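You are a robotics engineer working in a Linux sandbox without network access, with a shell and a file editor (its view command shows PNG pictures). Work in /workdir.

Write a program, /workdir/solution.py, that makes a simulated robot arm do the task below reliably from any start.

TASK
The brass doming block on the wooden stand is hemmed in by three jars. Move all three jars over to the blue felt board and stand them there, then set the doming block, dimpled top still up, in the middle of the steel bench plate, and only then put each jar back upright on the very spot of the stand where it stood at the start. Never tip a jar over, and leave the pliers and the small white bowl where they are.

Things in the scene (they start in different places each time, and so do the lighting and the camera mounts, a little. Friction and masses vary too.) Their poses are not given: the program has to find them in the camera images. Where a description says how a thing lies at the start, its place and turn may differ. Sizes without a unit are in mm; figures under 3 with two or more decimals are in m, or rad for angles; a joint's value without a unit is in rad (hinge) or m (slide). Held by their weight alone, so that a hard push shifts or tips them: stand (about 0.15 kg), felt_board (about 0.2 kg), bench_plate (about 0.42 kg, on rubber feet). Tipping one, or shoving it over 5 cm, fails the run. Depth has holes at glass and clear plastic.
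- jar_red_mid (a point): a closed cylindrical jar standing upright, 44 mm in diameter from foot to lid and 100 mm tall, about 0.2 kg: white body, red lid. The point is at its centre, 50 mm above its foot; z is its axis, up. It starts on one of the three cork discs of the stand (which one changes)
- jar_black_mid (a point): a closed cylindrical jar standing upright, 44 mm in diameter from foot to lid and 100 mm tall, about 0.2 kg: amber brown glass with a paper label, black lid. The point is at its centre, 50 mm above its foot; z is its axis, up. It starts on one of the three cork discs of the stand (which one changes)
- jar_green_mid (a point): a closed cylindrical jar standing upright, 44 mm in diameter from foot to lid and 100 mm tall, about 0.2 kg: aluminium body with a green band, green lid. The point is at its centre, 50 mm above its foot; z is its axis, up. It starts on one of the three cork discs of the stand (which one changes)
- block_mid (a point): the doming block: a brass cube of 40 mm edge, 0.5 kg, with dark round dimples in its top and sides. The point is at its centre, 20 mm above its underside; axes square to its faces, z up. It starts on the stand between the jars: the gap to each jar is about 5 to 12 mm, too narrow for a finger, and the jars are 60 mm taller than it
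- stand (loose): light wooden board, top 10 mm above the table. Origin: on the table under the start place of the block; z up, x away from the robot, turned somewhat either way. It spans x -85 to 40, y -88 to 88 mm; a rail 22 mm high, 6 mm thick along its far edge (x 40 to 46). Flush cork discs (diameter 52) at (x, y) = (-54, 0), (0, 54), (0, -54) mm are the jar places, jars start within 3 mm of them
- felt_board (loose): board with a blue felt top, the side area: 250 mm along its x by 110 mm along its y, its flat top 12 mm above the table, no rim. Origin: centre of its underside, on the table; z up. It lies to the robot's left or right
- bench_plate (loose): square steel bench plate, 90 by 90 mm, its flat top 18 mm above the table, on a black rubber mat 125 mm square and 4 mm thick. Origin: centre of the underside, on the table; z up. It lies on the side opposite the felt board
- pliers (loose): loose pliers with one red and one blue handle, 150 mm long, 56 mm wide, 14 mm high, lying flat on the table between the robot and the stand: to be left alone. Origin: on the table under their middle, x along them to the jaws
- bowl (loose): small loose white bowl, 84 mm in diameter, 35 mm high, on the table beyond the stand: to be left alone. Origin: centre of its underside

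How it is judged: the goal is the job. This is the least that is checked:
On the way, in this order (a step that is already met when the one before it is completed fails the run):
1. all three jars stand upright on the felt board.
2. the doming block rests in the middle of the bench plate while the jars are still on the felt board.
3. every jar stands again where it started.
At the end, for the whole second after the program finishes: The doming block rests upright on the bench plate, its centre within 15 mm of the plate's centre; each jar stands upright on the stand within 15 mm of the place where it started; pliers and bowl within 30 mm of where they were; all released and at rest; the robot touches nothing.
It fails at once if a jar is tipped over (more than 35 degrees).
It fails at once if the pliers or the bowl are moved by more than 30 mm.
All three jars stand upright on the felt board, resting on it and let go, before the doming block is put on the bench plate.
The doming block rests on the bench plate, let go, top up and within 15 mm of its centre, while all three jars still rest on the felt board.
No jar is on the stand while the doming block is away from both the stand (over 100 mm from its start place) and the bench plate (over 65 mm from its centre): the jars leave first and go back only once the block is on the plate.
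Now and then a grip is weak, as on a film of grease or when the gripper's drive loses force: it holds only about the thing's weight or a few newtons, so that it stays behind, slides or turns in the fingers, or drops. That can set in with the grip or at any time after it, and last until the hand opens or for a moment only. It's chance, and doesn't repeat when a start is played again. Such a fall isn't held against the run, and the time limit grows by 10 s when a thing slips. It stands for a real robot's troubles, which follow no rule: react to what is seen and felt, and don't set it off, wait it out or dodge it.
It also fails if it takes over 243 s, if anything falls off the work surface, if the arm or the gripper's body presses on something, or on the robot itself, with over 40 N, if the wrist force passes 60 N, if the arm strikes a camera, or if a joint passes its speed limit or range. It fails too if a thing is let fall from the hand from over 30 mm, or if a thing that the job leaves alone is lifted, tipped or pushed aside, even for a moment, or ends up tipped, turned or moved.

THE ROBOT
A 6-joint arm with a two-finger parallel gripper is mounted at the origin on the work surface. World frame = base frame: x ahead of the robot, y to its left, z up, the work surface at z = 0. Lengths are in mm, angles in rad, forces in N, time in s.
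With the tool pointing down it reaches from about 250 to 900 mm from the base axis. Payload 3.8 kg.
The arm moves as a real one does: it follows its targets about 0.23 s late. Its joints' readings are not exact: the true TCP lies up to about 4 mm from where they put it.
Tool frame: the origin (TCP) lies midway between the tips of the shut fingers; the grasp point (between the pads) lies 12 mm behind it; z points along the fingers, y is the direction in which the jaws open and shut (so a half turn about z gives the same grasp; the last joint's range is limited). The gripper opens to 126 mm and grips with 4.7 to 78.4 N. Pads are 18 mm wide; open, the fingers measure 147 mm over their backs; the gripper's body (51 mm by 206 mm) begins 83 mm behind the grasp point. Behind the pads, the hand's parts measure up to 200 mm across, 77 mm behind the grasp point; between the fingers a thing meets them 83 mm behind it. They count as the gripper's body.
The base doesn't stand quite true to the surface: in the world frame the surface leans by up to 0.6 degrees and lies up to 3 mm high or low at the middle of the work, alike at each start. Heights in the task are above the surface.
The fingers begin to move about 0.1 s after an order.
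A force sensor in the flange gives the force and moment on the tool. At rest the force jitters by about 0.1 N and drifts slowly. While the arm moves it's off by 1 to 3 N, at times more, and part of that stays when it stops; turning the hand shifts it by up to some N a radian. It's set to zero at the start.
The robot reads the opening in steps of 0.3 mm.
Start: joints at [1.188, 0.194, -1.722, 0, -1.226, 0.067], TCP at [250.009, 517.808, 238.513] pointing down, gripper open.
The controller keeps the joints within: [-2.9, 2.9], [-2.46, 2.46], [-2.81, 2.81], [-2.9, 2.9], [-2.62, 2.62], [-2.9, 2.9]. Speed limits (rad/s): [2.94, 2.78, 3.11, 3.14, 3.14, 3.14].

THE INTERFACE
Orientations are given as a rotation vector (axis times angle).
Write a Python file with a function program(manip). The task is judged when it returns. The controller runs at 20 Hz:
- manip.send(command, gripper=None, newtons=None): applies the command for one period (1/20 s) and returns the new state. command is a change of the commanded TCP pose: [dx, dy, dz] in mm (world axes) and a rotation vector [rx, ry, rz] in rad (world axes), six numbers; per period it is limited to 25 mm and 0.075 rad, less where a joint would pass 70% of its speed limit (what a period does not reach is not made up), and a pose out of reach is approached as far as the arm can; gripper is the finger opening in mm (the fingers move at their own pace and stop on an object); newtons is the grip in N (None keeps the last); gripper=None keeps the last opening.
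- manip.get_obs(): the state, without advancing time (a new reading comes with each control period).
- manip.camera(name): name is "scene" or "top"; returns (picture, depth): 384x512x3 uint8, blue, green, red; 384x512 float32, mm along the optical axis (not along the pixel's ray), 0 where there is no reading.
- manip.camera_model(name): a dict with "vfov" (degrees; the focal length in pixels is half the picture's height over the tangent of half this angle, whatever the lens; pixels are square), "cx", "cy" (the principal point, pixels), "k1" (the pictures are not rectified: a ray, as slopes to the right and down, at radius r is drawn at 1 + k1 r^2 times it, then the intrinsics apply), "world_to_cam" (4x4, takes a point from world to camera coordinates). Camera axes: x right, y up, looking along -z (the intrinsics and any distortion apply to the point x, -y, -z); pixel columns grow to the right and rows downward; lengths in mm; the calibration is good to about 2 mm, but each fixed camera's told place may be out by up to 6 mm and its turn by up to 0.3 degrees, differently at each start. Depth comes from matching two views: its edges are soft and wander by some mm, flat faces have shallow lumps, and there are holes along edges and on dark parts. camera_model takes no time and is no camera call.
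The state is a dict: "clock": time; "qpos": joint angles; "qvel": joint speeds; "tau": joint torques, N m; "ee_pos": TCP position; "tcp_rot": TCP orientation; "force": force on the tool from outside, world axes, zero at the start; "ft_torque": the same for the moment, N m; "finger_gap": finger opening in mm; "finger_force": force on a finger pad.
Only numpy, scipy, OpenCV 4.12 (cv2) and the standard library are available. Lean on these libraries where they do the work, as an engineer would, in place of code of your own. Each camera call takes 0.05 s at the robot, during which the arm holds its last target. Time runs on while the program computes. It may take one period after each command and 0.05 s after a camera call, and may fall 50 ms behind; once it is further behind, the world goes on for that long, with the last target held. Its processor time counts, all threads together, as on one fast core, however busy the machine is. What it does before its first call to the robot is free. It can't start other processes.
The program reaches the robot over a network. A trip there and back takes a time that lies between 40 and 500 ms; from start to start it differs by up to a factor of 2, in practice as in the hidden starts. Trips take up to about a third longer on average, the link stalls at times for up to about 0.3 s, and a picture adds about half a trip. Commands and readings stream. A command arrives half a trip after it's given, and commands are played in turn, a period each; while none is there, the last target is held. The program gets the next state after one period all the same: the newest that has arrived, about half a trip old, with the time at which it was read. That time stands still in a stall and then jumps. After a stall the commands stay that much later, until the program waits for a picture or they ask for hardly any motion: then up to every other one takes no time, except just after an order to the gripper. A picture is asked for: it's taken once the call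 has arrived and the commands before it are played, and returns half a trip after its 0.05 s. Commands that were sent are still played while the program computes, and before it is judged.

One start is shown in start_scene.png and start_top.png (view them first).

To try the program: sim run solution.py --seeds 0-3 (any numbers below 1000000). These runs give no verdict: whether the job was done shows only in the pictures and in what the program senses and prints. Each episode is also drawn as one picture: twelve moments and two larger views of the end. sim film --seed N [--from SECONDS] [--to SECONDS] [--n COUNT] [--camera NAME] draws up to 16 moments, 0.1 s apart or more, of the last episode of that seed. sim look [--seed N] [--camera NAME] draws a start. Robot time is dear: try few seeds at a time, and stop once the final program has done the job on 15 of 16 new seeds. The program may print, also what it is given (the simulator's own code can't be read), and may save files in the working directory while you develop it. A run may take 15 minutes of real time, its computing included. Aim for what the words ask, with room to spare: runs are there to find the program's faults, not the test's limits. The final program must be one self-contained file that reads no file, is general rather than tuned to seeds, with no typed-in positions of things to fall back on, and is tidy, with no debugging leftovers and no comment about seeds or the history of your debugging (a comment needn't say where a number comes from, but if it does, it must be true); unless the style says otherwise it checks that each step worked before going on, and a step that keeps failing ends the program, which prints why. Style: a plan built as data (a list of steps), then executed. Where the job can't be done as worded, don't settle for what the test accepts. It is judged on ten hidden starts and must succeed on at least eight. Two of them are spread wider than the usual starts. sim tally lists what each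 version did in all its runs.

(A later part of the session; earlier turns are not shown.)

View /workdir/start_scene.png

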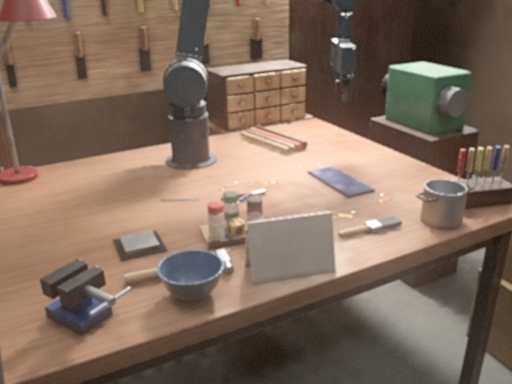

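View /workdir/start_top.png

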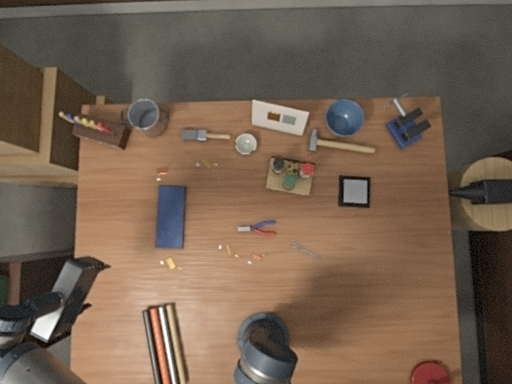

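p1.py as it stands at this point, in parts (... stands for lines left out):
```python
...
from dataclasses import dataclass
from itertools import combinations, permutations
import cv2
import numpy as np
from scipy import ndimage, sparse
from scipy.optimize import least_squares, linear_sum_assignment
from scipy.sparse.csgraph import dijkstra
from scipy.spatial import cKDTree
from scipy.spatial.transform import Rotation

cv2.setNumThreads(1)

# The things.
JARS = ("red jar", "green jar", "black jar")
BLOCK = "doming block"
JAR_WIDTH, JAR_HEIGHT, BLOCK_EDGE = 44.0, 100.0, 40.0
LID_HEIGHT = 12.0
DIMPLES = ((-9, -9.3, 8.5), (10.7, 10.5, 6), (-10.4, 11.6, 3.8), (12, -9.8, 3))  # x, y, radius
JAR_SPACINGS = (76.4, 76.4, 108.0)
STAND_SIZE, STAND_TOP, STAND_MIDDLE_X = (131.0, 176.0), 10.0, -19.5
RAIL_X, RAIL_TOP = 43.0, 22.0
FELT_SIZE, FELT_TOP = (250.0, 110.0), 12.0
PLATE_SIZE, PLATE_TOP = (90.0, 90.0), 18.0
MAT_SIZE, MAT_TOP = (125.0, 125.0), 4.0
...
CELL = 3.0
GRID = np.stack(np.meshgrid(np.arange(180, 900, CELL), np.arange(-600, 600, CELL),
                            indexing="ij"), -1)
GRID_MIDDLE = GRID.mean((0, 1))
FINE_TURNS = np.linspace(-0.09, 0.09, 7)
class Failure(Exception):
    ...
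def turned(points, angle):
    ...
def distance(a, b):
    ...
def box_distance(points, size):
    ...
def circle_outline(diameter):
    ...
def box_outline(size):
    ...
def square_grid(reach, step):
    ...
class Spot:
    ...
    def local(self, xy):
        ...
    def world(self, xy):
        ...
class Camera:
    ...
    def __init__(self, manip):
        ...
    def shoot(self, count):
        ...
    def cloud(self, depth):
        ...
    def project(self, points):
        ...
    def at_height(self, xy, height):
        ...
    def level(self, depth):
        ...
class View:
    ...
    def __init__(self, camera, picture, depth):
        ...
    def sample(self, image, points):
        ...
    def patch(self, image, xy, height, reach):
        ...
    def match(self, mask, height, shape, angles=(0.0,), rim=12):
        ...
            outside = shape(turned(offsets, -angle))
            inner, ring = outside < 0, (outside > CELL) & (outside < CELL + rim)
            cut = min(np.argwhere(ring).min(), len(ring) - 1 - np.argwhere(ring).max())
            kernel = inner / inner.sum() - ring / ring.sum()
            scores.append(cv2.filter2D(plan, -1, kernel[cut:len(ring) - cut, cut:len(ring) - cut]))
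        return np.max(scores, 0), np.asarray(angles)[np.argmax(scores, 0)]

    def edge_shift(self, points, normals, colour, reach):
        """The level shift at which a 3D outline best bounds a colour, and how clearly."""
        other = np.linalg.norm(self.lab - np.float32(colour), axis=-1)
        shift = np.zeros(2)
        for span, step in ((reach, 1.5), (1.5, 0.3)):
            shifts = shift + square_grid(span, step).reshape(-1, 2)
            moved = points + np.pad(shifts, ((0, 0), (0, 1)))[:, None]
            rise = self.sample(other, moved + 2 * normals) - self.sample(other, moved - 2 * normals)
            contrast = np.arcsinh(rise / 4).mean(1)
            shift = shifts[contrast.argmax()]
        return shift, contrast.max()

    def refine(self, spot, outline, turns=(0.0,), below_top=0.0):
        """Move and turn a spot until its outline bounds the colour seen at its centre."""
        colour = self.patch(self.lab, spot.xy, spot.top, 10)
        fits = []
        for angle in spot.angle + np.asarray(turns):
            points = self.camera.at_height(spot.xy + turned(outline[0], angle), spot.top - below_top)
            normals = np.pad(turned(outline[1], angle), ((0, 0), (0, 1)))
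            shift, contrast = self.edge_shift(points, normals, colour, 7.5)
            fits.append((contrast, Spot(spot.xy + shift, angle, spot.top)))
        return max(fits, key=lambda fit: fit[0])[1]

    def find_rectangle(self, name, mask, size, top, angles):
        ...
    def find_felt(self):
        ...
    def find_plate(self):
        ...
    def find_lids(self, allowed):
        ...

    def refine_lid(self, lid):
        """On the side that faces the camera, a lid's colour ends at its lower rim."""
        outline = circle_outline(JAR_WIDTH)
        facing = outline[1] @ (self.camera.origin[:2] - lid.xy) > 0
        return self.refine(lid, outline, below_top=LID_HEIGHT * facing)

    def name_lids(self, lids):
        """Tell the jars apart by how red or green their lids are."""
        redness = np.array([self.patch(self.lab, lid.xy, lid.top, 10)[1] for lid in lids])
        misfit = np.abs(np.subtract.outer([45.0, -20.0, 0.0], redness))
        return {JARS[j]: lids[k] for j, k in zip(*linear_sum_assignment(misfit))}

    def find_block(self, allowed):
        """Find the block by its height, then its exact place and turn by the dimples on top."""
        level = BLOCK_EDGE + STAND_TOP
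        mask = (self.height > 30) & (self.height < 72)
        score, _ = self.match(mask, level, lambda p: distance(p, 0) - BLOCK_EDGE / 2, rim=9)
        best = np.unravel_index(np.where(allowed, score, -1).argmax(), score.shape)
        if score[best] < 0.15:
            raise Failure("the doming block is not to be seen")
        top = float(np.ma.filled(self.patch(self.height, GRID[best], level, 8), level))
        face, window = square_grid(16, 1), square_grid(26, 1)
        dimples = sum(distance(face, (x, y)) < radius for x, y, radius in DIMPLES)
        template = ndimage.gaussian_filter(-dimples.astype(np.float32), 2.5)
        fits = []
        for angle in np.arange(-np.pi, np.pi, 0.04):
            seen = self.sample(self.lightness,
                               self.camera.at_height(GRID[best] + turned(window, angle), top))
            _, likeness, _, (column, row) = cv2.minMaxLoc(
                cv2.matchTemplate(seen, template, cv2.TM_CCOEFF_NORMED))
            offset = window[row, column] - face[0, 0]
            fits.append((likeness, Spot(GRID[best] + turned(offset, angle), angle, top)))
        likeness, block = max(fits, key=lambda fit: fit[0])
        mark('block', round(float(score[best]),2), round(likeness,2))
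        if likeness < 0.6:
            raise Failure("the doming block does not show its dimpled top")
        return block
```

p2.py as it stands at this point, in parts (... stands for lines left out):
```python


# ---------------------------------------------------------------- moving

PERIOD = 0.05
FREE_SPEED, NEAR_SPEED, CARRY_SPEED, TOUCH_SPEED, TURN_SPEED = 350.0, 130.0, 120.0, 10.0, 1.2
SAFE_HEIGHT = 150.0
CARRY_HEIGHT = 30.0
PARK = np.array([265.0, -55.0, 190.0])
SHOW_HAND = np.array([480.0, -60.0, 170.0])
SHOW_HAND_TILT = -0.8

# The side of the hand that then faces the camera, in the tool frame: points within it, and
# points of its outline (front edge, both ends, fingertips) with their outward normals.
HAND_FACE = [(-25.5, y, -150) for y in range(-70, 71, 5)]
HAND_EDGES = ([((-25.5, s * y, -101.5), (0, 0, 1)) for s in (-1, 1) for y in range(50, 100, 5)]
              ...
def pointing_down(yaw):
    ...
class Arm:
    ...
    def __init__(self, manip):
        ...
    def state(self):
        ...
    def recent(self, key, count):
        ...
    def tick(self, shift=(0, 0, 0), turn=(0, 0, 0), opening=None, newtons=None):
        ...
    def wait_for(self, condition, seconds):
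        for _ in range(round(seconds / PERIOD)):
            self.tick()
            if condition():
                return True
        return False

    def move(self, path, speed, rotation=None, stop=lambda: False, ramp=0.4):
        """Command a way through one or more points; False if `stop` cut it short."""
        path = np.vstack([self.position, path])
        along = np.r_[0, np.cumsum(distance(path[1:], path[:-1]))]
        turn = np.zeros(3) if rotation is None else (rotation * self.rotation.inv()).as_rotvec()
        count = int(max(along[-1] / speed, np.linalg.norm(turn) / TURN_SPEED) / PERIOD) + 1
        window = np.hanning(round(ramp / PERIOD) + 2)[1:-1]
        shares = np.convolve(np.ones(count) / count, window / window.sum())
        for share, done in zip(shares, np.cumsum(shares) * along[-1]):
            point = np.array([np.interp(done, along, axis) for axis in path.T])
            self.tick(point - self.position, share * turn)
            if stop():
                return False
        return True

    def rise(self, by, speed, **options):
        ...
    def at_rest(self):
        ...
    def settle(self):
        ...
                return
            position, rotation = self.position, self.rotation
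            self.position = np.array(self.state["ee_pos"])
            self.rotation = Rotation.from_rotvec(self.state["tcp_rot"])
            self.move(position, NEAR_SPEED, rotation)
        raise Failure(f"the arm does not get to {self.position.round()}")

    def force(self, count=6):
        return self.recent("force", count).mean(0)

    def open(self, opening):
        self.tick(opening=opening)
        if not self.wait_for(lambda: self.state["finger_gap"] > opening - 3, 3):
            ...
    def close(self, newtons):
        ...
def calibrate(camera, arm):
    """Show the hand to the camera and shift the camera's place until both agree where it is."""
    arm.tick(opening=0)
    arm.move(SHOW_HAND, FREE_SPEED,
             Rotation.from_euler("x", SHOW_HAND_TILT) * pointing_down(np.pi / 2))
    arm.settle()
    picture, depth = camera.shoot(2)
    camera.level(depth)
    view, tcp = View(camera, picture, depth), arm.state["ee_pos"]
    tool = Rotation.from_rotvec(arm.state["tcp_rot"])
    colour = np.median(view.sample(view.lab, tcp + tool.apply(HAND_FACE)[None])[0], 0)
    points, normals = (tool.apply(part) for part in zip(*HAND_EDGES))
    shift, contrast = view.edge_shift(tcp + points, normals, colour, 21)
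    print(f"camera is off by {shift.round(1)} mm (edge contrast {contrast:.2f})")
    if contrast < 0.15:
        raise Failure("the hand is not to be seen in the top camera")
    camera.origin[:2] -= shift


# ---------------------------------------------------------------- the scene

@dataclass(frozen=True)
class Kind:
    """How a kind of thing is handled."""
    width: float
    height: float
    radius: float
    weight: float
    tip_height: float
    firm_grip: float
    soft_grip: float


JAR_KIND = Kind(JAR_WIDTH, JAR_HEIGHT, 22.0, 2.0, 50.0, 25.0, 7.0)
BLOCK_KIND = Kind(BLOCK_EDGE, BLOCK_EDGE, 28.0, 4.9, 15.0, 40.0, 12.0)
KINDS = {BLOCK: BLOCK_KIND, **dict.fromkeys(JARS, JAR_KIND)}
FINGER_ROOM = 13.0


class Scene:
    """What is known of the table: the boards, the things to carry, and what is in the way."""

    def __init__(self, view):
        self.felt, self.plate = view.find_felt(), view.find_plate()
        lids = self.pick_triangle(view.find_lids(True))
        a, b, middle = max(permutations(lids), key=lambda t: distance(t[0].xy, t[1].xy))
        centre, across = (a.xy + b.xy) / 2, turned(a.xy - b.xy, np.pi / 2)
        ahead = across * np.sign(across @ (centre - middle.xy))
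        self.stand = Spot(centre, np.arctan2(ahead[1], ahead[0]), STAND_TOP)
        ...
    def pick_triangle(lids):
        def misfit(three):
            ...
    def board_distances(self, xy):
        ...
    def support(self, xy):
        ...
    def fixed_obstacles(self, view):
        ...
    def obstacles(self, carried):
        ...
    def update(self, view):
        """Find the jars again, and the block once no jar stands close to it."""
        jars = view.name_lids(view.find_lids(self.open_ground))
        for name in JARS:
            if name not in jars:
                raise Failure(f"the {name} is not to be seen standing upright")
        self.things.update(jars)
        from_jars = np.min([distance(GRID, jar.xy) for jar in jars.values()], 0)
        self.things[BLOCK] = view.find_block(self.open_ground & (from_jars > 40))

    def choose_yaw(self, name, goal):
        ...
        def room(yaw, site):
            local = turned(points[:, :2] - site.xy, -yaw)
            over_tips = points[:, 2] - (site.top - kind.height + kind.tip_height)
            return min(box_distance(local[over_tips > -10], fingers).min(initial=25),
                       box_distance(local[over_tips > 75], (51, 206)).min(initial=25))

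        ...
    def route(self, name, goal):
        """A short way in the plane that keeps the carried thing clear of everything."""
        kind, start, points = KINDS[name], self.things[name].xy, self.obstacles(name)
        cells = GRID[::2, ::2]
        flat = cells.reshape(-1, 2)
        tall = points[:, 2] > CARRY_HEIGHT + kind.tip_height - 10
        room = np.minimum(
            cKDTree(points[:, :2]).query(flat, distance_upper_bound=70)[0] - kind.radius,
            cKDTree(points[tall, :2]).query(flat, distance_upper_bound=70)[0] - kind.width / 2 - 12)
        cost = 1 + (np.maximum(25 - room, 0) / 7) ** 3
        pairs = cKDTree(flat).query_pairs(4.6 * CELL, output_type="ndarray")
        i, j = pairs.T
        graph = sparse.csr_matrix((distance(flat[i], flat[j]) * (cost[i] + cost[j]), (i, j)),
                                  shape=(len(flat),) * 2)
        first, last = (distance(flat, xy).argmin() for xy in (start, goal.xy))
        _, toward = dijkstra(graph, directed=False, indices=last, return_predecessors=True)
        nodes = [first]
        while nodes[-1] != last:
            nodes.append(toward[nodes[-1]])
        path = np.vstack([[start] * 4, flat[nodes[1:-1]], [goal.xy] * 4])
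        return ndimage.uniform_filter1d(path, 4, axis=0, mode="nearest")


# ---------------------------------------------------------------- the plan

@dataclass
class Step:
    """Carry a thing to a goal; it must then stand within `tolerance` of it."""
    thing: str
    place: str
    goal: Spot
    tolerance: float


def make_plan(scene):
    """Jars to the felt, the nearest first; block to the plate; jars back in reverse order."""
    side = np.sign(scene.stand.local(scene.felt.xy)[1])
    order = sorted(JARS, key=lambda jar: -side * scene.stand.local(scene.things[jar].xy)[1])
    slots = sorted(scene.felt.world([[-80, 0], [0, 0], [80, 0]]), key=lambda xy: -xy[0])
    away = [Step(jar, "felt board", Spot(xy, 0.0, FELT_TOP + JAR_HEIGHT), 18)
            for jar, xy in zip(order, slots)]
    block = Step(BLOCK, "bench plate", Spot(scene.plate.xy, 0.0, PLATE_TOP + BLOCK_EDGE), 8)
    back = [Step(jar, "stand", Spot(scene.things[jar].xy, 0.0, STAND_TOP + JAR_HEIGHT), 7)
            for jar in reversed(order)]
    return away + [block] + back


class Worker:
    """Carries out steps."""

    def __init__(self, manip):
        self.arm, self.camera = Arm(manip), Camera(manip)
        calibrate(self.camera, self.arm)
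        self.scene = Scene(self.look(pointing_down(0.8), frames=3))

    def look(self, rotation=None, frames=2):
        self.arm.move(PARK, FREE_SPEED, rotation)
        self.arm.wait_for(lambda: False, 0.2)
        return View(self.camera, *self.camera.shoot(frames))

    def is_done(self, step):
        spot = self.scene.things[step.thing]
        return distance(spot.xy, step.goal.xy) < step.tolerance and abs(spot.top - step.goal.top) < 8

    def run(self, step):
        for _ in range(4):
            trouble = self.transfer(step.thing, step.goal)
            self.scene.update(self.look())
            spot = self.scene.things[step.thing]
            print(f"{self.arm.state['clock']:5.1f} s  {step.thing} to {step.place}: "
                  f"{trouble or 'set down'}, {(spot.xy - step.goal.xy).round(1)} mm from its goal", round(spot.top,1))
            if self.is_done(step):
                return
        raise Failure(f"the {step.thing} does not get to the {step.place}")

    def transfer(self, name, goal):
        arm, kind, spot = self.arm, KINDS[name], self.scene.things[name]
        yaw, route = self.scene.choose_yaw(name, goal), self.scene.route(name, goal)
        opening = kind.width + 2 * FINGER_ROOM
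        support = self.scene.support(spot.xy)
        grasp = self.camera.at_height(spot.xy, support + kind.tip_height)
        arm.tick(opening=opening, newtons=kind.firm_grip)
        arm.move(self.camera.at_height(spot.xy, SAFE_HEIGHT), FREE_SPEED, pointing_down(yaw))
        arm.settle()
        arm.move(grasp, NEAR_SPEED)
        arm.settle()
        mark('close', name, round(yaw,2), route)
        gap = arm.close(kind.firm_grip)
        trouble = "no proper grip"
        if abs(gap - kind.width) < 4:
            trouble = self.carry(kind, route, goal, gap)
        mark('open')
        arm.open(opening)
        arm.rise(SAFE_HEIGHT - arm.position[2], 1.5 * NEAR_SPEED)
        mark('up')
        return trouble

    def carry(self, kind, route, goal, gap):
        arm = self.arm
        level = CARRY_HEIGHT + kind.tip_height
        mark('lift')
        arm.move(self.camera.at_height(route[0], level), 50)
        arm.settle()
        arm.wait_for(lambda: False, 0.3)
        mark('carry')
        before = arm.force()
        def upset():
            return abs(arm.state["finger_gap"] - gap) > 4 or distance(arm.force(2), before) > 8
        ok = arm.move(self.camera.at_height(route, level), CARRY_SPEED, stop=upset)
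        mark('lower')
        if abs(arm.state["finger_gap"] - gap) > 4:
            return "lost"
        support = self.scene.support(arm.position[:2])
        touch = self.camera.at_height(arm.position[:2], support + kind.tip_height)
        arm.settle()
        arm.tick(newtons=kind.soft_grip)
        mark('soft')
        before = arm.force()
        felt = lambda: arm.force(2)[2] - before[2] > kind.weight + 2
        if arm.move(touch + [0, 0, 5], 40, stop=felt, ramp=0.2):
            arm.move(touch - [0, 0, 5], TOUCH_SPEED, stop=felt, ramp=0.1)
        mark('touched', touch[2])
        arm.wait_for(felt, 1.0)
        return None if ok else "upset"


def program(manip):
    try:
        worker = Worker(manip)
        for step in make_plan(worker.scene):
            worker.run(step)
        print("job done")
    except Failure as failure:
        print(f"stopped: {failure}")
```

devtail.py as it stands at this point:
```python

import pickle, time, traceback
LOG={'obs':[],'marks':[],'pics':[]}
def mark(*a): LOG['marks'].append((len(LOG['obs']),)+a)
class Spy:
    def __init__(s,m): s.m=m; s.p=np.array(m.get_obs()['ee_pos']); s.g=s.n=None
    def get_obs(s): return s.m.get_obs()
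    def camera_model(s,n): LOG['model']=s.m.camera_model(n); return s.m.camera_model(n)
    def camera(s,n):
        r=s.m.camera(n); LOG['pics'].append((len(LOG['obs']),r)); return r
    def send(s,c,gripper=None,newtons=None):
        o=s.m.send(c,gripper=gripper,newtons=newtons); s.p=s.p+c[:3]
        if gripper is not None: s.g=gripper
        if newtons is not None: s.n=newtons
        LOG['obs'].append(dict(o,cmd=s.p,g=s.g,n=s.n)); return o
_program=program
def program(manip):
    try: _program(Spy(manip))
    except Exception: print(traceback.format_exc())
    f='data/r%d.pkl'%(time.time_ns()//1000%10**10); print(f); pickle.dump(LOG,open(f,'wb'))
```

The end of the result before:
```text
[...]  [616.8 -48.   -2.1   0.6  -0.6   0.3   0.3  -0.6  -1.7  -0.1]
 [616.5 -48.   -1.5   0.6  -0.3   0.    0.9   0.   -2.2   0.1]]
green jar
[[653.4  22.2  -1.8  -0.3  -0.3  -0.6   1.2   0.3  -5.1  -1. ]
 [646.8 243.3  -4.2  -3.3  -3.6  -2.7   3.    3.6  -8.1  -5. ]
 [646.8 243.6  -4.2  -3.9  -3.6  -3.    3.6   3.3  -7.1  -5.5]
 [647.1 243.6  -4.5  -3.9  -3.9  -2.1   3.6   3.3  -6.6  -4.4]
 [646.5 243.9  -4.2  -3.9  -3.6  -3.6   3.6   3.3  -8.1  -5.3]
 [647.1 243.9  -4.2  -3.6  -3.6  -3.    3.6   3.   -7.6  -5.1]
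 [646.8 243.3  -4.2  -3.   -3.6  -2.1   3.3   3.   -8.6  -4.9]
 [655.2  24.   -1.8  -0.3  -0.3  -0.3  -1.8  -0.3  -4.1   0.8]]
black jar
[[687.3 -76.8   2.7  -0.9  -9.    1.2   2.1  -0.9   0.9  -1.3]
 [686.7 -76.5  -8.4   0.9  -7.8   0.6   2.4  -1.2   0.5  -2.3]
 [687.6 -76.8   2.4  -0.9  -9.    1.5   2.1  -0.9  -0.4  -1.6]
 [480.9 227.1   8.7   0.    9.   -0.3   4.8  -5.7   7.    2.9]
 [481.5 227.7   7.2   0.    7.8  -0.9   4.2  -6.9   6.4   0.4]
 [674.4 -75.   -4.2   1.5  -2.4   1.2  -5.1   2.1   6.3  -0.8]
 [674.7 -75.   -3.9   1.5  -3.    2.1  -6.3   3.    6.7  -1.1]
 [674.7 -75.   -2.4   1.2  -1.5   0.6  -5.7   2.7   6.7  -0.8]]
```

```bash
cd /workdir; python3 - <<'E'
s=open('p1.py').read()
s=s.replace('''    def edge_shift(self, points, normals, colour, reach):
        """The level shift at which a 3D outline best bounds a colour, and how clearly."""''','''    def edge_shift(self, points, normals, colour, reach, spring=0.0):
        """The level shift at which a 3D outline best bounds a colour, and how clearly it does.

        `spring` holds the outline near its given place where the edges are faint.
        """''')
s=s.replace("contrast = np.arcsinh(rise / 4).mean(1)","contrast = np.arcsinh(rise / 4).mean(1) - spring * (shifts ** 2).sum(1)")
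s=s.replace("turns=(0.0,), below_top=0.0)","turns=(0.0,), spring=0.0)").replace("spot.top - below_top)","spot.top)").replace("colour, 7.5)","colour, 7.5, spring)")
a=s.index('        """On the side that faces'); b=s.index("    def name_lids")
s=s[:a]+'''        """Centre on the flat top in depth, then fit the arc that the jar's side does not blur."""
        window, xy = square_grid(33, 1.5), lid.xy
        flat = np.clip((np.nan_to_num(self.height) - lid.top + 14) / 8, 0, 1)
        for _ in range(2):
            weights = self.sample(flat, self.camera.at_height(xy + window, lid.top))
            weights *= distance(window, 0) < 32
            if weights.mean() > 0.15:
                xy = xy + np.average(window.reshape(-1, 2), 0, weights.ravel())
        points, normals = circle_outline(JAR_WIDTH - 1)
        to_camera = self.camera.origin[:2] - xy
        clear = normals @ to_camera < 0.5 * np.linalg.norm(to_camera)
        return self.refine(Spot(xy, 0.0, lid.top), (points[clear], normals[clear]), spring=0.02)

'''+s[b:]
s=s.replace("LID_HEIGHT = 12.0\n","").replace("if score[best] < 0.15:","if score[best] < 0.3:")
open('p1.py','w').write(s)

s=open('p2.py').read()
s=s.replace("contrast < 0.15","contrast < 0.6")
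s=s.replace('''CARRY_HEIGHT = 30.0
''','')
a=s.index("@dataclass(frozen=True)"); b=s.index("class Scene")
s=s[:a]+'''@dataclass(frozen=True)
class Kind:
    """How a kind of thing is handled."""
    width: float
    height: float
    radius: float        # of the circle round its footprint
    weight: float
    carry_height: float  # of its underside
    grip: float
    soft_grip: float     # lets it yield in the fingers when it touches down


# Things are held by their top GRIP_DEPTH and carried a little more than that above the boards.
# One that slips then drops a short way, upright, and is not dragged along by the fingers.
GRIP_DEPTH = 14.0
FINGER_ROOM = 14.0
JAR_KIND = Kind(JAR_WIDTH, JAR_HEIGHT, 22.0, 2.0, FELT_TOP + 22, 14.0, 7.0)
BLOCK_KIND = Kind(BLOCK_EDGE, BLOCK_EDGE, 28.0, 4.9, PLATE_TOP + 22, 17.0, 10.0)
KINDS = {BLOCK: BLOCK_KIND, **dict.fromkeys(JARS, JAR_KIND)}


'''+s[b:]
s=s.replace("over_tips = points[:, 2] - (site.top - kind.height + kind.tip_height)","over_tips = points[:, 2] - (site.top - GRIP_DEPTH)")
s=s.replace("over_tips > -10]","over_tips > -15]")
s=s.replace("CARRY_HEIGHT + kind.tip_height - 10","kind.carry_height + kind.height - GRIP_DEPTH - 15")
s=s.replace('''        cost = 1 + (np.maximum(25 - room, 0) / 7) ** 3
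''','''        from_boards = self.board_distances(flat)
        over_edge = ((from_boards > -8) & (from_boards < kind.radius)).any(0)
        cost = 1 + 2 * over_edge + (np.maximum(25 - room, 0) / 7) ** 3
''').replace('''"""A short way in the plane that keeps the carried thing clear of everything."""''','''"""A short level way that keeps clear of everything and lingers over no board's edge."""''')
s=s.replace('''"""Find the jars again, and the block once no jar stands close to it."""''','''"""Find the jars and the block again."""''')
s=s.replace("BLOCK_EDGE), 8)","BLOCK_EDGE), 9)").replace("JAR_HEIGHT), 7)","JAR_HEIGHT), 9)")
a=s.index("class Worker")
s=s[:a]+'''class Worker:
    """Carries out a plan."""

    def __init__(self, manip):
        self.arm, self.camera = Arm(manip), Camera(manip)
        calibrate(self.camera, self.arm)
        self.scene = self.look(Scene, pointing_down(np.pi / 4))

    def look(self, read, rotation=None):
        """Park the arm and read a new view, with more frames if the first will not do."""
        self.arm.move(PARK, FREE_SPEED, rotation)
        self.arm.pause(0.3)
        try:
            return read(View(self.camera, *self.camera.shoot(2)))
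        except Failure as failure:
            print(f"looking again: {failure}")
            self.arm.settle()
            return read(View(self.camera, *self.camera.shoot(4)))

    def is_done(self, step):
        spot = self.scene.things[step.thing]
        return (distance(spot.xy, step.goal.xy) < step.tolerance
                and abs(spot.top - step.goal.top) < 9)

    def execute(self, plan):
        """A step is over when its thing, and each thing placed before, is seen at its goal."""
        in_force = {}
        for step in plan:
            in_force[step.thing] = step
            tries = 0
            while due := next((s for s in in_force.values() if not self.is_done(s)), None):
                if tries == MAX_TRIES:
                    raise Failure(f"the {due.thing} does not get to the {due.place}")
                tries += 1
                outcome = self.transfer(due.thing, due.goal)
                self.look(self.scene.update)
                off = distance(self.scene.things[due.thing].xy, due.goal.xy)
                print(f"{self.arm.state['clock']:5.1f} s  {due.thing} to {due.place}: {outcome}, "
                      f"seen {off:.1f} mm from its goal")

    def transfer(self, name, goal):
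        """One try at carrying a thing to its goal. Ends with the hand empty and raised."""
        arm, kind, spot = self.arm, KINDS[name], self.scene.things[name]
        yaw, route = self.scene.choose_yaw(name, goal), self.scene.route(name, goal)
        opening = kind.width + 2 * FINGER_ROOM
        top = self.scene.support(spot.xy) + kind.height
        if abs(spot.top - top) > 6:
            top = spot.top
        arm.tick(opening=opening, newtons=kind.grip)
        arm.move(self.camera.at_height(spot.xy, SAFE_HEIGHT), FREE_SPEED, pointing_down(yaw))
        arm.settle()
        arm.move(self.camera.at_height(spot.xy, top - GRIP_DEPTH), NEAR_SPEED)
        arm.settle()
        mark('close', name, round(yaw,2), route)
        outcome = self.carry(kind, route) if self.grip(kind) else "no proper grip"
        mark('open')
        if arm.state["finger_gap"] > kind.width / 2:
            arm.open(opening)
        arm.move(self.camera.at_height(arm.position[:2], SAFE_HEIGHT), 1.5 * NEAR_SPEED)
        mark('up')
        return outcome

    def grip(self, kind):
        """Close on the thing; True if it is there and the fingers press as ordered."""
        for retry in (False, True):
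            if retry:
                self.arm.open(kind.width + 2 * FINGER_ROOM)
            gap = self.arm.close(kind.grip)
            if abs(gap - kind.width) < 4 and self.arm.state["finger_force"] > kind.grip / 2:
                return True
            print(f"poor grip: gap {gap:.1f} mm, {self.arm.state['finger_force']:.1f} N")
        return False

    def carry(self, kind, route):
        """Lift the held thing, take it along the route and set it down. Tells how it went."""
        arm = self.arm

        def held_at(xy, underside):
            return self.camera.at_height(xy, underside + kind.height - GRIP_DEPTH)

        def lost():
            return arm.state["finger_gap"] < kind.width - 6

        def lost_or_caught():
            return lost() or distance(arm.force(2)[:2], hanging[:2]) > 7

        def lost_or_down():
            return lost() or arm.force(2)[2] - hanging[2] > kind.weight + 2

        mark('lift')
        arm.move(held_at(route[0], kind.carry_height), LIFT_SPEED)
        arm.settle()
        if lost():
            return "stayed behind"
        hanging = arm.force()
        mark('carry')
        arrived = arm.move(held_at(route, kind.carry_height), CARRY_SPEED, stop=lost_or_caught)
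        if lost():
            return "slipped out on the way"
        mark('lower')
        here = arm.position[:2]
        support = self.scene.support(here)
        if arm.move(held_at(here, support + 7), LIFT_SPEED, stop=lost, ramp=0.2):
            arm.settle(stop=lost)
        if lost():
            return "slipped out while being lowered"
        mark('soft')
        arm.tick(newtons=kind.soft_grip)
        arm.move(held_at(here, support - 6), TOUCH_SPEED, stop=lost_or_down, ramp=0.1)
        mark('touched', held_at(here, support)[2])
        touched = arm.wait_for(lost_or_down, 1.0)
        if not arrived:
            return "caught on something and set down early"
        return "set down" if touched else "let go without feeling it touch down"


def program(manip):
    try:
        worker = Worker(manip)
        worker.execute(make_plan(worker.scene))
        print("job done")
    except Failure as failure:
        print(f"stopped: {failure}")
'''
s=s.replace('''FREE_SPEED, NEAR_SPEED, CARRY_SPEED, TOUCH_SPEED, TURN_SPEED = 350.0, 130.0, 120.0, 10.0, 1.2
''','''FREE_SPEED, NEAR_SPEED, CARRY_SPEED, LIFT_SPEED, TOUCH_SPEED = 350.0, 130.0, 110.0, 60.0, 9.0
TURN_SPEED = 1.2
''')
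s=s.replace('''    def move(self, path''','''    def pause(self, seconds):
        self.wait_for(lambda: False, seconds)

    def move(self, path''')
a=s.index("    def rise("); b=s.index("    def force(")
s=s[:a]+'''    def arrived(self):
        return (distance(self.state["ee_pos"], self.position) < 2.5
                and np.ptp(self.recent("clock", 4)) > 2 * PERIOD
                and np.ptp(self.recent("ee_pos", 4), axis=0).max() < 0.6)

    def settle(self, stop=lambda: False):
        """Wait until the arm stands at its target, making up what the controller left out."""
        for _ in range(3):
            if self.wait_for(lambda: self.arrived() or stop(), 3):
                return
            position, rotation = self.position, self.rotation
            self.position = np.array(self.state["ee_pos"])
            self.rotation = Rotation.from_rotvec(self.state["tcp_rot"])
            self.move(position, NEAR_SPEED, rotation)
        raise Failure(f"the arm does not get to {self.position.round()}")

'''+s[b:]
s=s.replace('''# ---------------------------------------------------------------- the plan

''','''# ---------------------------------------------------------------- the plan

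MAX_TRIES = 5


''')
open('p2.py','w').write(s)
E
python3 rep.py data/r5164092386.pkl data/r5154578864.pkl | grep -v -e close -e open | sed 's/array//g'; cat p1.py p2.py devtail.py > dev.py; sim run dev.py --seeds 2-5
```

```text
camera is off by [5.1 3. ] mm (edge contrast 1.91)
[([513.1, 111.5]), ([523.9,   1.2]), ([466.1,  52.9]), ([518.5,  56.4])] 0
('block', 0.79, 0.91) [([513.4, 111.9]), ([ 515.7, -350.5]), ([466.5,  52.7]), ([519.1,  57.6])] 76
('block', 0.86, 0.92) [([513.8, 110.8]), ([ 516.3, -348.8]), ([ 443.9, -351.5]), ([519.,  57.])] 76
('block', 0.88, 0.91) [([ 361.2, -349.7]), ([ 516.3, -349.4]), ([ 442.1, -350.4]), ([520. ,  56.4])] 76
('block', 0.64, 0.92) [([ 360.9, -348.8]), ([ 516.8, -350. ]), ([ 443.8, -351. ]), ([494.4, 249.1])] 81
('block', 0.62, 0.92) [([515.9, 108.6]), ([ 516. , -349.4]), ([ 443. , -350.3]), ([494.1, 249. ])] 83
('block', 0.62, 0.92) [([515.2, 107.3]), ([ 515.6, -349.6]), ([468.2,  51.5]), ([494.1, 249. ])] 83
('block', 0.61, 0.92) [([515.9, 108.2]), ([530.7,  -0.1]), ([468. ,  50.9]), ([494.4, 249.1])] 81
camera is off by [-3.9  8.1] mm (edge contrast 1.52)
[([618.3, -48.5]), ([649.8,  21.4]), ([689.3, -77.5]), ([669.5, -28.1])] 0
('block', 0.81, 0.91) [([618.5, -48.8]), ([640.2, 238.7]), ([688.1, -77.3]), ([668.4, -28.1])] 85
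('block', 0.87, 0.92) [([564.6, 233.7]), ([640.4, 238.3]), ([688. , -77.3]), ([668.6, -28.2])] 85
('block', 0.88, 0.93) [([564.3, 234.9]), ([641.1, 239.1]), ([488.3, 229.6]), ([668.5, -28.3])] 85
('block', 0.59, 0.93) [([564.1, 235.7]), ([639.7, 238.7]), ([488.5, 227.7]), ([ 533.9, -230.3])] 88
('block', 0.65, 0.93) [([564.9, 234.8]), ([640.6, 239.3]), ([681.9, -74.6]), ([ 533.6, -230.2])] 85
('block', 0.67, 0.94) [([615.5, -48.1]), ([639.2, 238.7]), ([681.9, -74.9]), ([ 534.5, -229.9])] 88
('block', 0.66, 0.93) [([615.1, -47.9]), ([652.3,  24.6]), ([682.7, -74.7]), ([ 533.8, -230.4])] 88
seed 2: stopped at 83.51 s: the force at the wrist passed 60 N (83.51 s, 1.07 s of it while the program computed)
  peaks (forces smoothed over 0.04 s; joint_speed as a share of its limit): {'wrist_N': 62.34, 'joint_speed': 0.35}
  printed:
    camera is off by [5.4 1.8] mm (edge contrast 1.96)
     23.7 s  red jar to felt board: set down, seen 4.0 mm from its goal
     41.5 s  green jar to felt board: set down, seen 4.1 mm from its goal
     60.1 s  black jar to felt board: set down, seen 7.3 mm from its goal
     78.1 s  doming block to bench plate: set down, seen 18.3 mm from its goal
seed 3: ran (124.64 s, 1.62 s of it while the program computed)
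  peaks (forces smoothed over 0.04 s; joint_speed as a share of its limit): {'wrist_N': 21.0, 'joint_speed': 0.35}
  printed:
    camera is off by [ 1.5 -1.8] mm (edge contrast 1.90)
     21.7 s  black jar to felt board: set down, seen 4.7 mm from its goal
     37.7 s  green jar to felt board: set down, seen 4.1 mm from its goal
     54.7 s  red jar to felt board: set down, seen 2.7 mm from its goal
     72.5 s  doming block to bench plate: set down, seen 0.8 mm from its goal
     89.5 s  red jar to stand: set down, seen 2.0 mm from its goal
    105.7 s  green jar to stand: set down, seen 3.8 mm from its goal
    122.2 s  black jar to stand: set down, seen 2.8 mm from its goal
    job done
    data/r5625390214.pkl
seed 4: ran (122.02 s, 1.66 s of it while the program computed)
  peaks (forces smoothed over 0.04 s; joint_speed as a share of its limit): {'wrist_N': 19.03, 'joint_speed': 0.31}
  printed:
    camera is off by [-2.4  0.9] mm (edge contrast 1.93)
     21.8 s  green jar to felt board: set down, seen 6.0 mm from its goal
     37.7 s  red jar to felt board: set down, seen 5.1 mm from its goal
     54.2 s  black jar to felt board: set down, seen 4.4 mm from its goal
     71.7 s  doming block to bench plate: set down, seen 1.6 mm from its goal
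     87.2 s  black jar to stand: set down, seen 3.2 mm from its goal
    103.0 s  red jar to stand: set down, seen 1.0 mm from its goal
    119.5 s  green jar to stand: set down, seen 0.4 mm from its goal
    job done
    data/r5622483519.pkl
seed 5: ran (125.37 s, 1.48 s of it while the program computed)
  peaks (forces smoothed over 0.04 s; joint_speed as a share of its limit): {'wrist_N': 19.23, 'joint_speed': 0.4}
  printed:
    camera is off by [-0.6  2.7] mm (edge contrast 1.92)
     21.9 s  green jar to felt board: set down, seen 4.8 mm from its goal
     38.3 s  black jar to felt board: set down, seen 1.6 mm from its goal
     56.6 s  red jar to felt board: set down, seen 9.0 mm from its goal
     73.2 s  doming block to bench plate: set down, seen 3.4 mm from its goal
     90.2 s  red jar to stand: set down, seen 6.6 mm from its goal
    106.8 s  black jar to stand: set down, seen 4.0 mm from its goal
    122.9 s  green jar to stand: set down, seen 5.9 mm from its goal
    job done
    data/r5628424280.pkl
seed 2 drawn, picture: /workdir/pics/film_16_2.png
seed 3 drawn, picture: /workdir/pics/film_16_3.png
seed 4 drawn, picture: /workdir/pics/film_16_4.png
seed 5 drawn, picture: /workdir/pics/film_16_5.png
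4 run
```

```bash
cd /workdir; sim film --seed 2 --from 66 --to 83.5 --n 16 --camera scene;  sim film --seed 2 --from 76 --to 79 --n 2 --camera top; ls data pics
```

View /workdir/pics/film_16_2.png

```text
picture: /workdir/pics/part_0_2.png
picture: /workdir/pics/part_1_2.png
data:
c0_9959.pkl
c1_51033.pkl
c2_72887.pkl
c3_71328.pkl
c4_76613.pkl
c5_68921.pkl
g135849.pkl
g161851.pkl
g161877.pkl
g6.pkl
r5154578864.pkl
r5164092386.pkl
r5622483519.pkl
r5625390214.pkl
r5628424280.pkl

pics:
film_10_6.png
film_10_7.png
film_10_8.png
film_12_0.png
film_12_1.png
film_16_2.png
film_16_3.png
film_16_4.png
film_16_5.png
film_7_1.png
part_0_2.png
part_1_2.png
```

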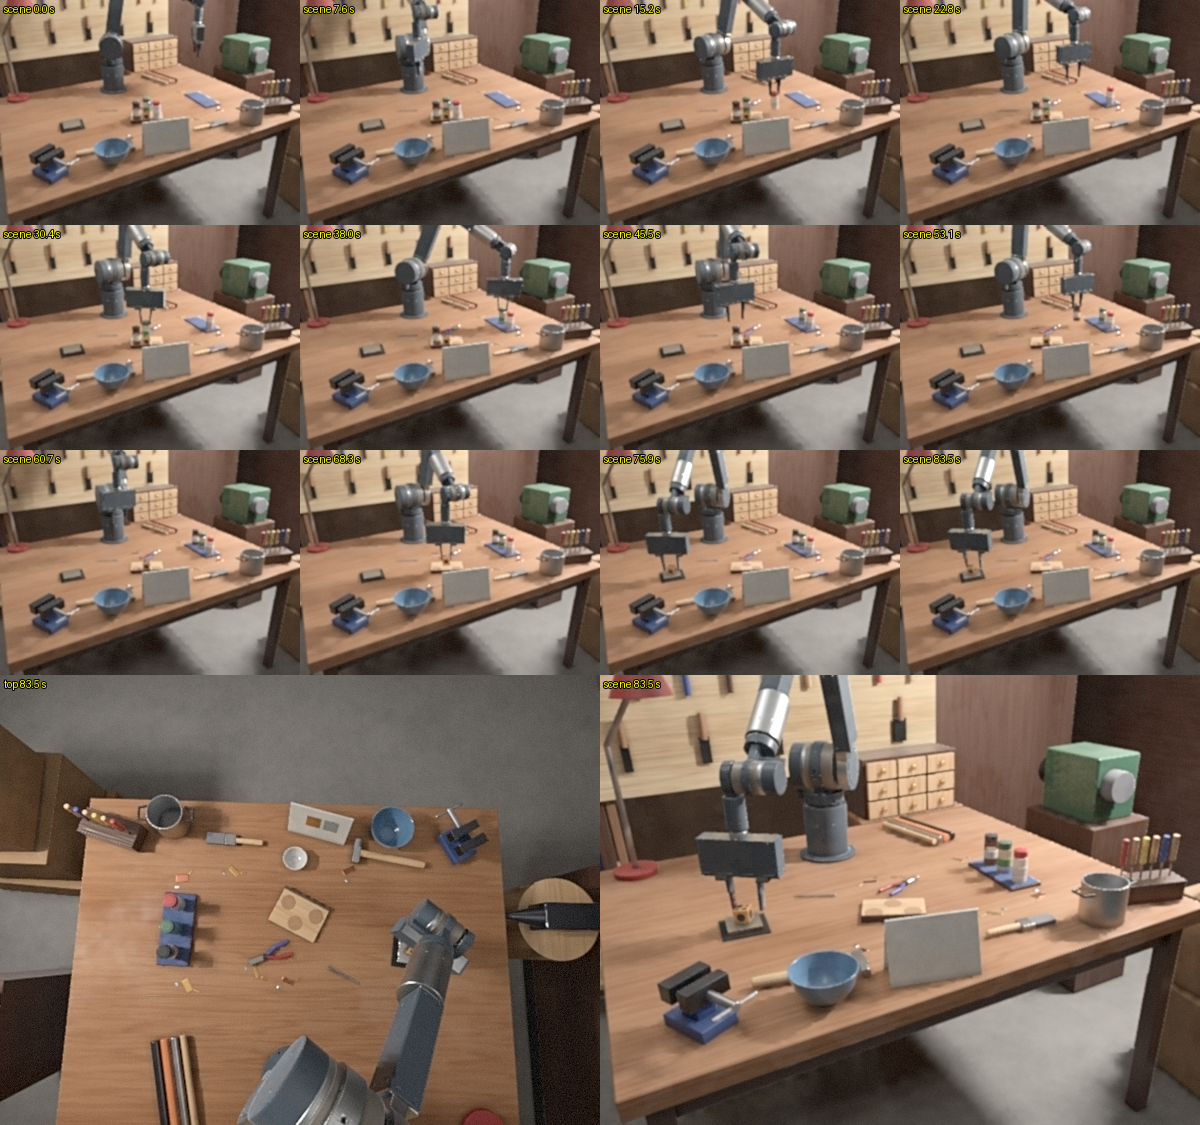

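```bash
cd /workdir; python3 - <<'E'
s=open('devtail.py').read()
s=s.replace("def mark(*a): LOG['marks'].append((len(LOG['obs']),)+a)","""FN='data/r%d.pkl'%(time.time_ns()//1000%10**10)
def dump(): pickle.dump(LOG,open(FN,'wb'))
def mark(*a):
    LOG['marks'].append((len(LOG['obs']),)+a)
    if a[0] in('block','up'): dump()""")
s=s.replace("    try: _program","    print(FN)\n    try: _program").replace("    f='data/r%d.pkl'%(time.time_ns()//1000%10**10); print(f); pickle.dump(LOG,open(f,'wb'))","    dump()")
s=s.replace("        return o\n","        return o\n").replace("n=s.n)); return o","n=s.n))\n        if np.linalg.norm(o['force'])>35: dump()\n        return o")
open('devtail.py','w').write(s)
E
cat p1.py p2.py devtail.py > dev.py; sim run dev.py --seeds 2 | tee out.txt; python3 rep.py $(grep -o 'data/r.*pkl' out.txt) data/r5628424280.pkl | sed 's/array//g'
```

View /workdir/a.png

```text
seed 2: ran (134.68 s, 2.08 s of it while the program computed)
  peaks (forces smoothed over 0.04 s; joint_speed as a share of its limit): {'wrist_N': 17.75, 'joint_speed': 0.4}
  printed:
    data/r5657726941.pkl
    camera is off by [5.4 1.8] mm (edge contrast 1.96)
     23.7 s  red jar to felt board: set down, seen 3.1 mm from its goal
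     41.5 s  green jar to felt board: set down, seen 3.8 mm from its goal
     60.0 s  black jar to felt board: set down, seen 5.0 mm from its goal
     78.0 s  doming block to bench plate: set down, seen 1.2 mm from its goal
     96.5 s  black jar to stand: set down, seen 1.5 mm from its goal
    114.1 s  green jar to stand: set down, seen 3.5 mm from its goal
    131.9 s  red jar to stand: set down, seen 3.8 mm from its goal
    job done
seed 2 drawn, picture: /workdir/pics/film_17_2.png
1 run
camera is off by [5.4 1.8] mm (edge contrast 1.96)
[([577.2,  24.4]), ([508.3,   0.6]), ([530.2, -73.3]), ([553.7, -24.5])] 0
('block', 0.84, 0.86) [([565.1, 398.3]), ([508.3,   0.5]), ([530.6, -72.1]), ([556.7, -25. ])] 85
('block', 0.85, 0.86) [([564.6, 397. ]), ([484.5, 400.3]), ([530.1, -72.4]), ([557.5, -24.9])] 85
('block', 0.92, 0.87) [([565.1, 397.8]), ([484.9, 399.7]), ([402.8, 402. ]), ([556.7, -25. ])] 85
('block', 0.65, 0.88) [([564.6, 397.1]), ([485.1, 400.6]), ([403.7, 402.2]), ([ 420.8, -398.6])] 85
('block', 0.68, 0.7) [([564.2, 397.6]), ([484.5, 401. ]), ([531.7, -73.5]), ([ 424.4, -398.1])] 81
('block', 0.67, 0.91) [([565.3, 396.8]), ([506.8,   3.8]), ([531., -73.]), ([ 420.8, -398.6])] 85
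('block', 0.69, 0.88) [([574.5,  27. ]), ([506.1,   3.3]), ([531.6, -73.5]), ([ 420.8, -398.6])] 85
('close', 'red jar', np.float64(0.0)) [577.9  24.9  98.2]
('open',) [563.7 401.2 102.9]
('close', 'green jar', np.float64(-0.65)) [509.    1.1  97.6]
('open',) [483.6 404.1 102.6]
('close', 'black jar', np.float64(0.0)) [530.6 -72.   97. ]
('open',) [403.6 407.8 101.9]
('close', 'doming block', np.float64(-0.54)) [557.3 -24.2  37.7]
('open',) [ 421.2 -399.3   40.6]
('close', 'black jar', np.float64(0.0)) [404.1 402.9 102.6]
('open',) [530.8 -72.6  96. ]
('close', 'green jar', np.float64(-0.65)) [485.2 401.5 103.2]
('open',) [508.9   1.1  96.3]
('close', 'red jar', np.float64(0.0)) [565.5 397.8 103.7]
('open',) [577.7  24.9  97.1]
camera is off by [-0.6  2.7] mm (edge contrast 1.92)
[([638.7,  80.6]), ([608.5, -17.4]), ([574.4,  48.1]), ([623.6,  31.6])] 0
('block', 0.84, 0.84) [([638.9,  79.9]), ([ 631.9, -302.8]), ([573.9,  47.9]), ([627.8,  31.8])] 88
('block', 0.91, 0.88) [([640.4,  81.6]), ([ 632.6, -302.6]), ([ 558.1, -308.1]), ([627.6,  31.9])] 90
('block', 0.91, 0.91) [([ 478.7, -303.6]), ([ 631.5, -302.2]), ([ 557.7, -306.1]), ([628.3,  30.7])] 90
('block', 0.67, 0.91) [([ 479.7, -303.7]), ([ 632.6, -303.1]), ([ 558.5, -307.2]), ([510.5, 272.1])] 90
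('block', 0.64, 0.92) [([635.1,  75. ]), ([ 631.9, -302.5]), ([ 557.6, -307. ]), ([510.6, 271.9])] 90
('block', 0.63, 0.68) [([637.3,  74.8]), ([ 632.6, -301.7]), ([575.1,  44.2]), ([511.2, 275.7])] 7
('block', 0.62, 0.83) [([636.5,  75. ]), ([611.9, -22.3]), ([575.9,  44. ]), ([510.9, 273.6])] 4
('close', 'green jar', np.float64(-0.52)) [609.1 -16.8  97.8]
('open',) [ 637.1 -304.    96.9]
('close', 'black jar', np.float64(0.0)) [574.5  48.2  98.4]
('open',) [ 557.  -307.8   96.5]
('close', 'red jar', np.float64(0.0)) [640.9  82.3  98.6]
('open',) [ 477.3 -311.9   95.2]
('close', 'doming block', np.float64(-0.3)) [628.9  31.   38.5]
('open',) [510.3 275.9  47.3]
('close', 'red jar', np.float64(0.0)) [ 480.3 -303.2   97. ]
('open',) [639.5  80.8  98.2]
('close', 'black jar', np.float64(0.0)) [ 558.  -306.8   97.3]
('open',) [575.1  48.4  97. ]
('close', 'green jar', np.float64(-0.65)) [ 633.1 -301.4   97.5]
('open',) [609.5 -17.1  96.3]
```

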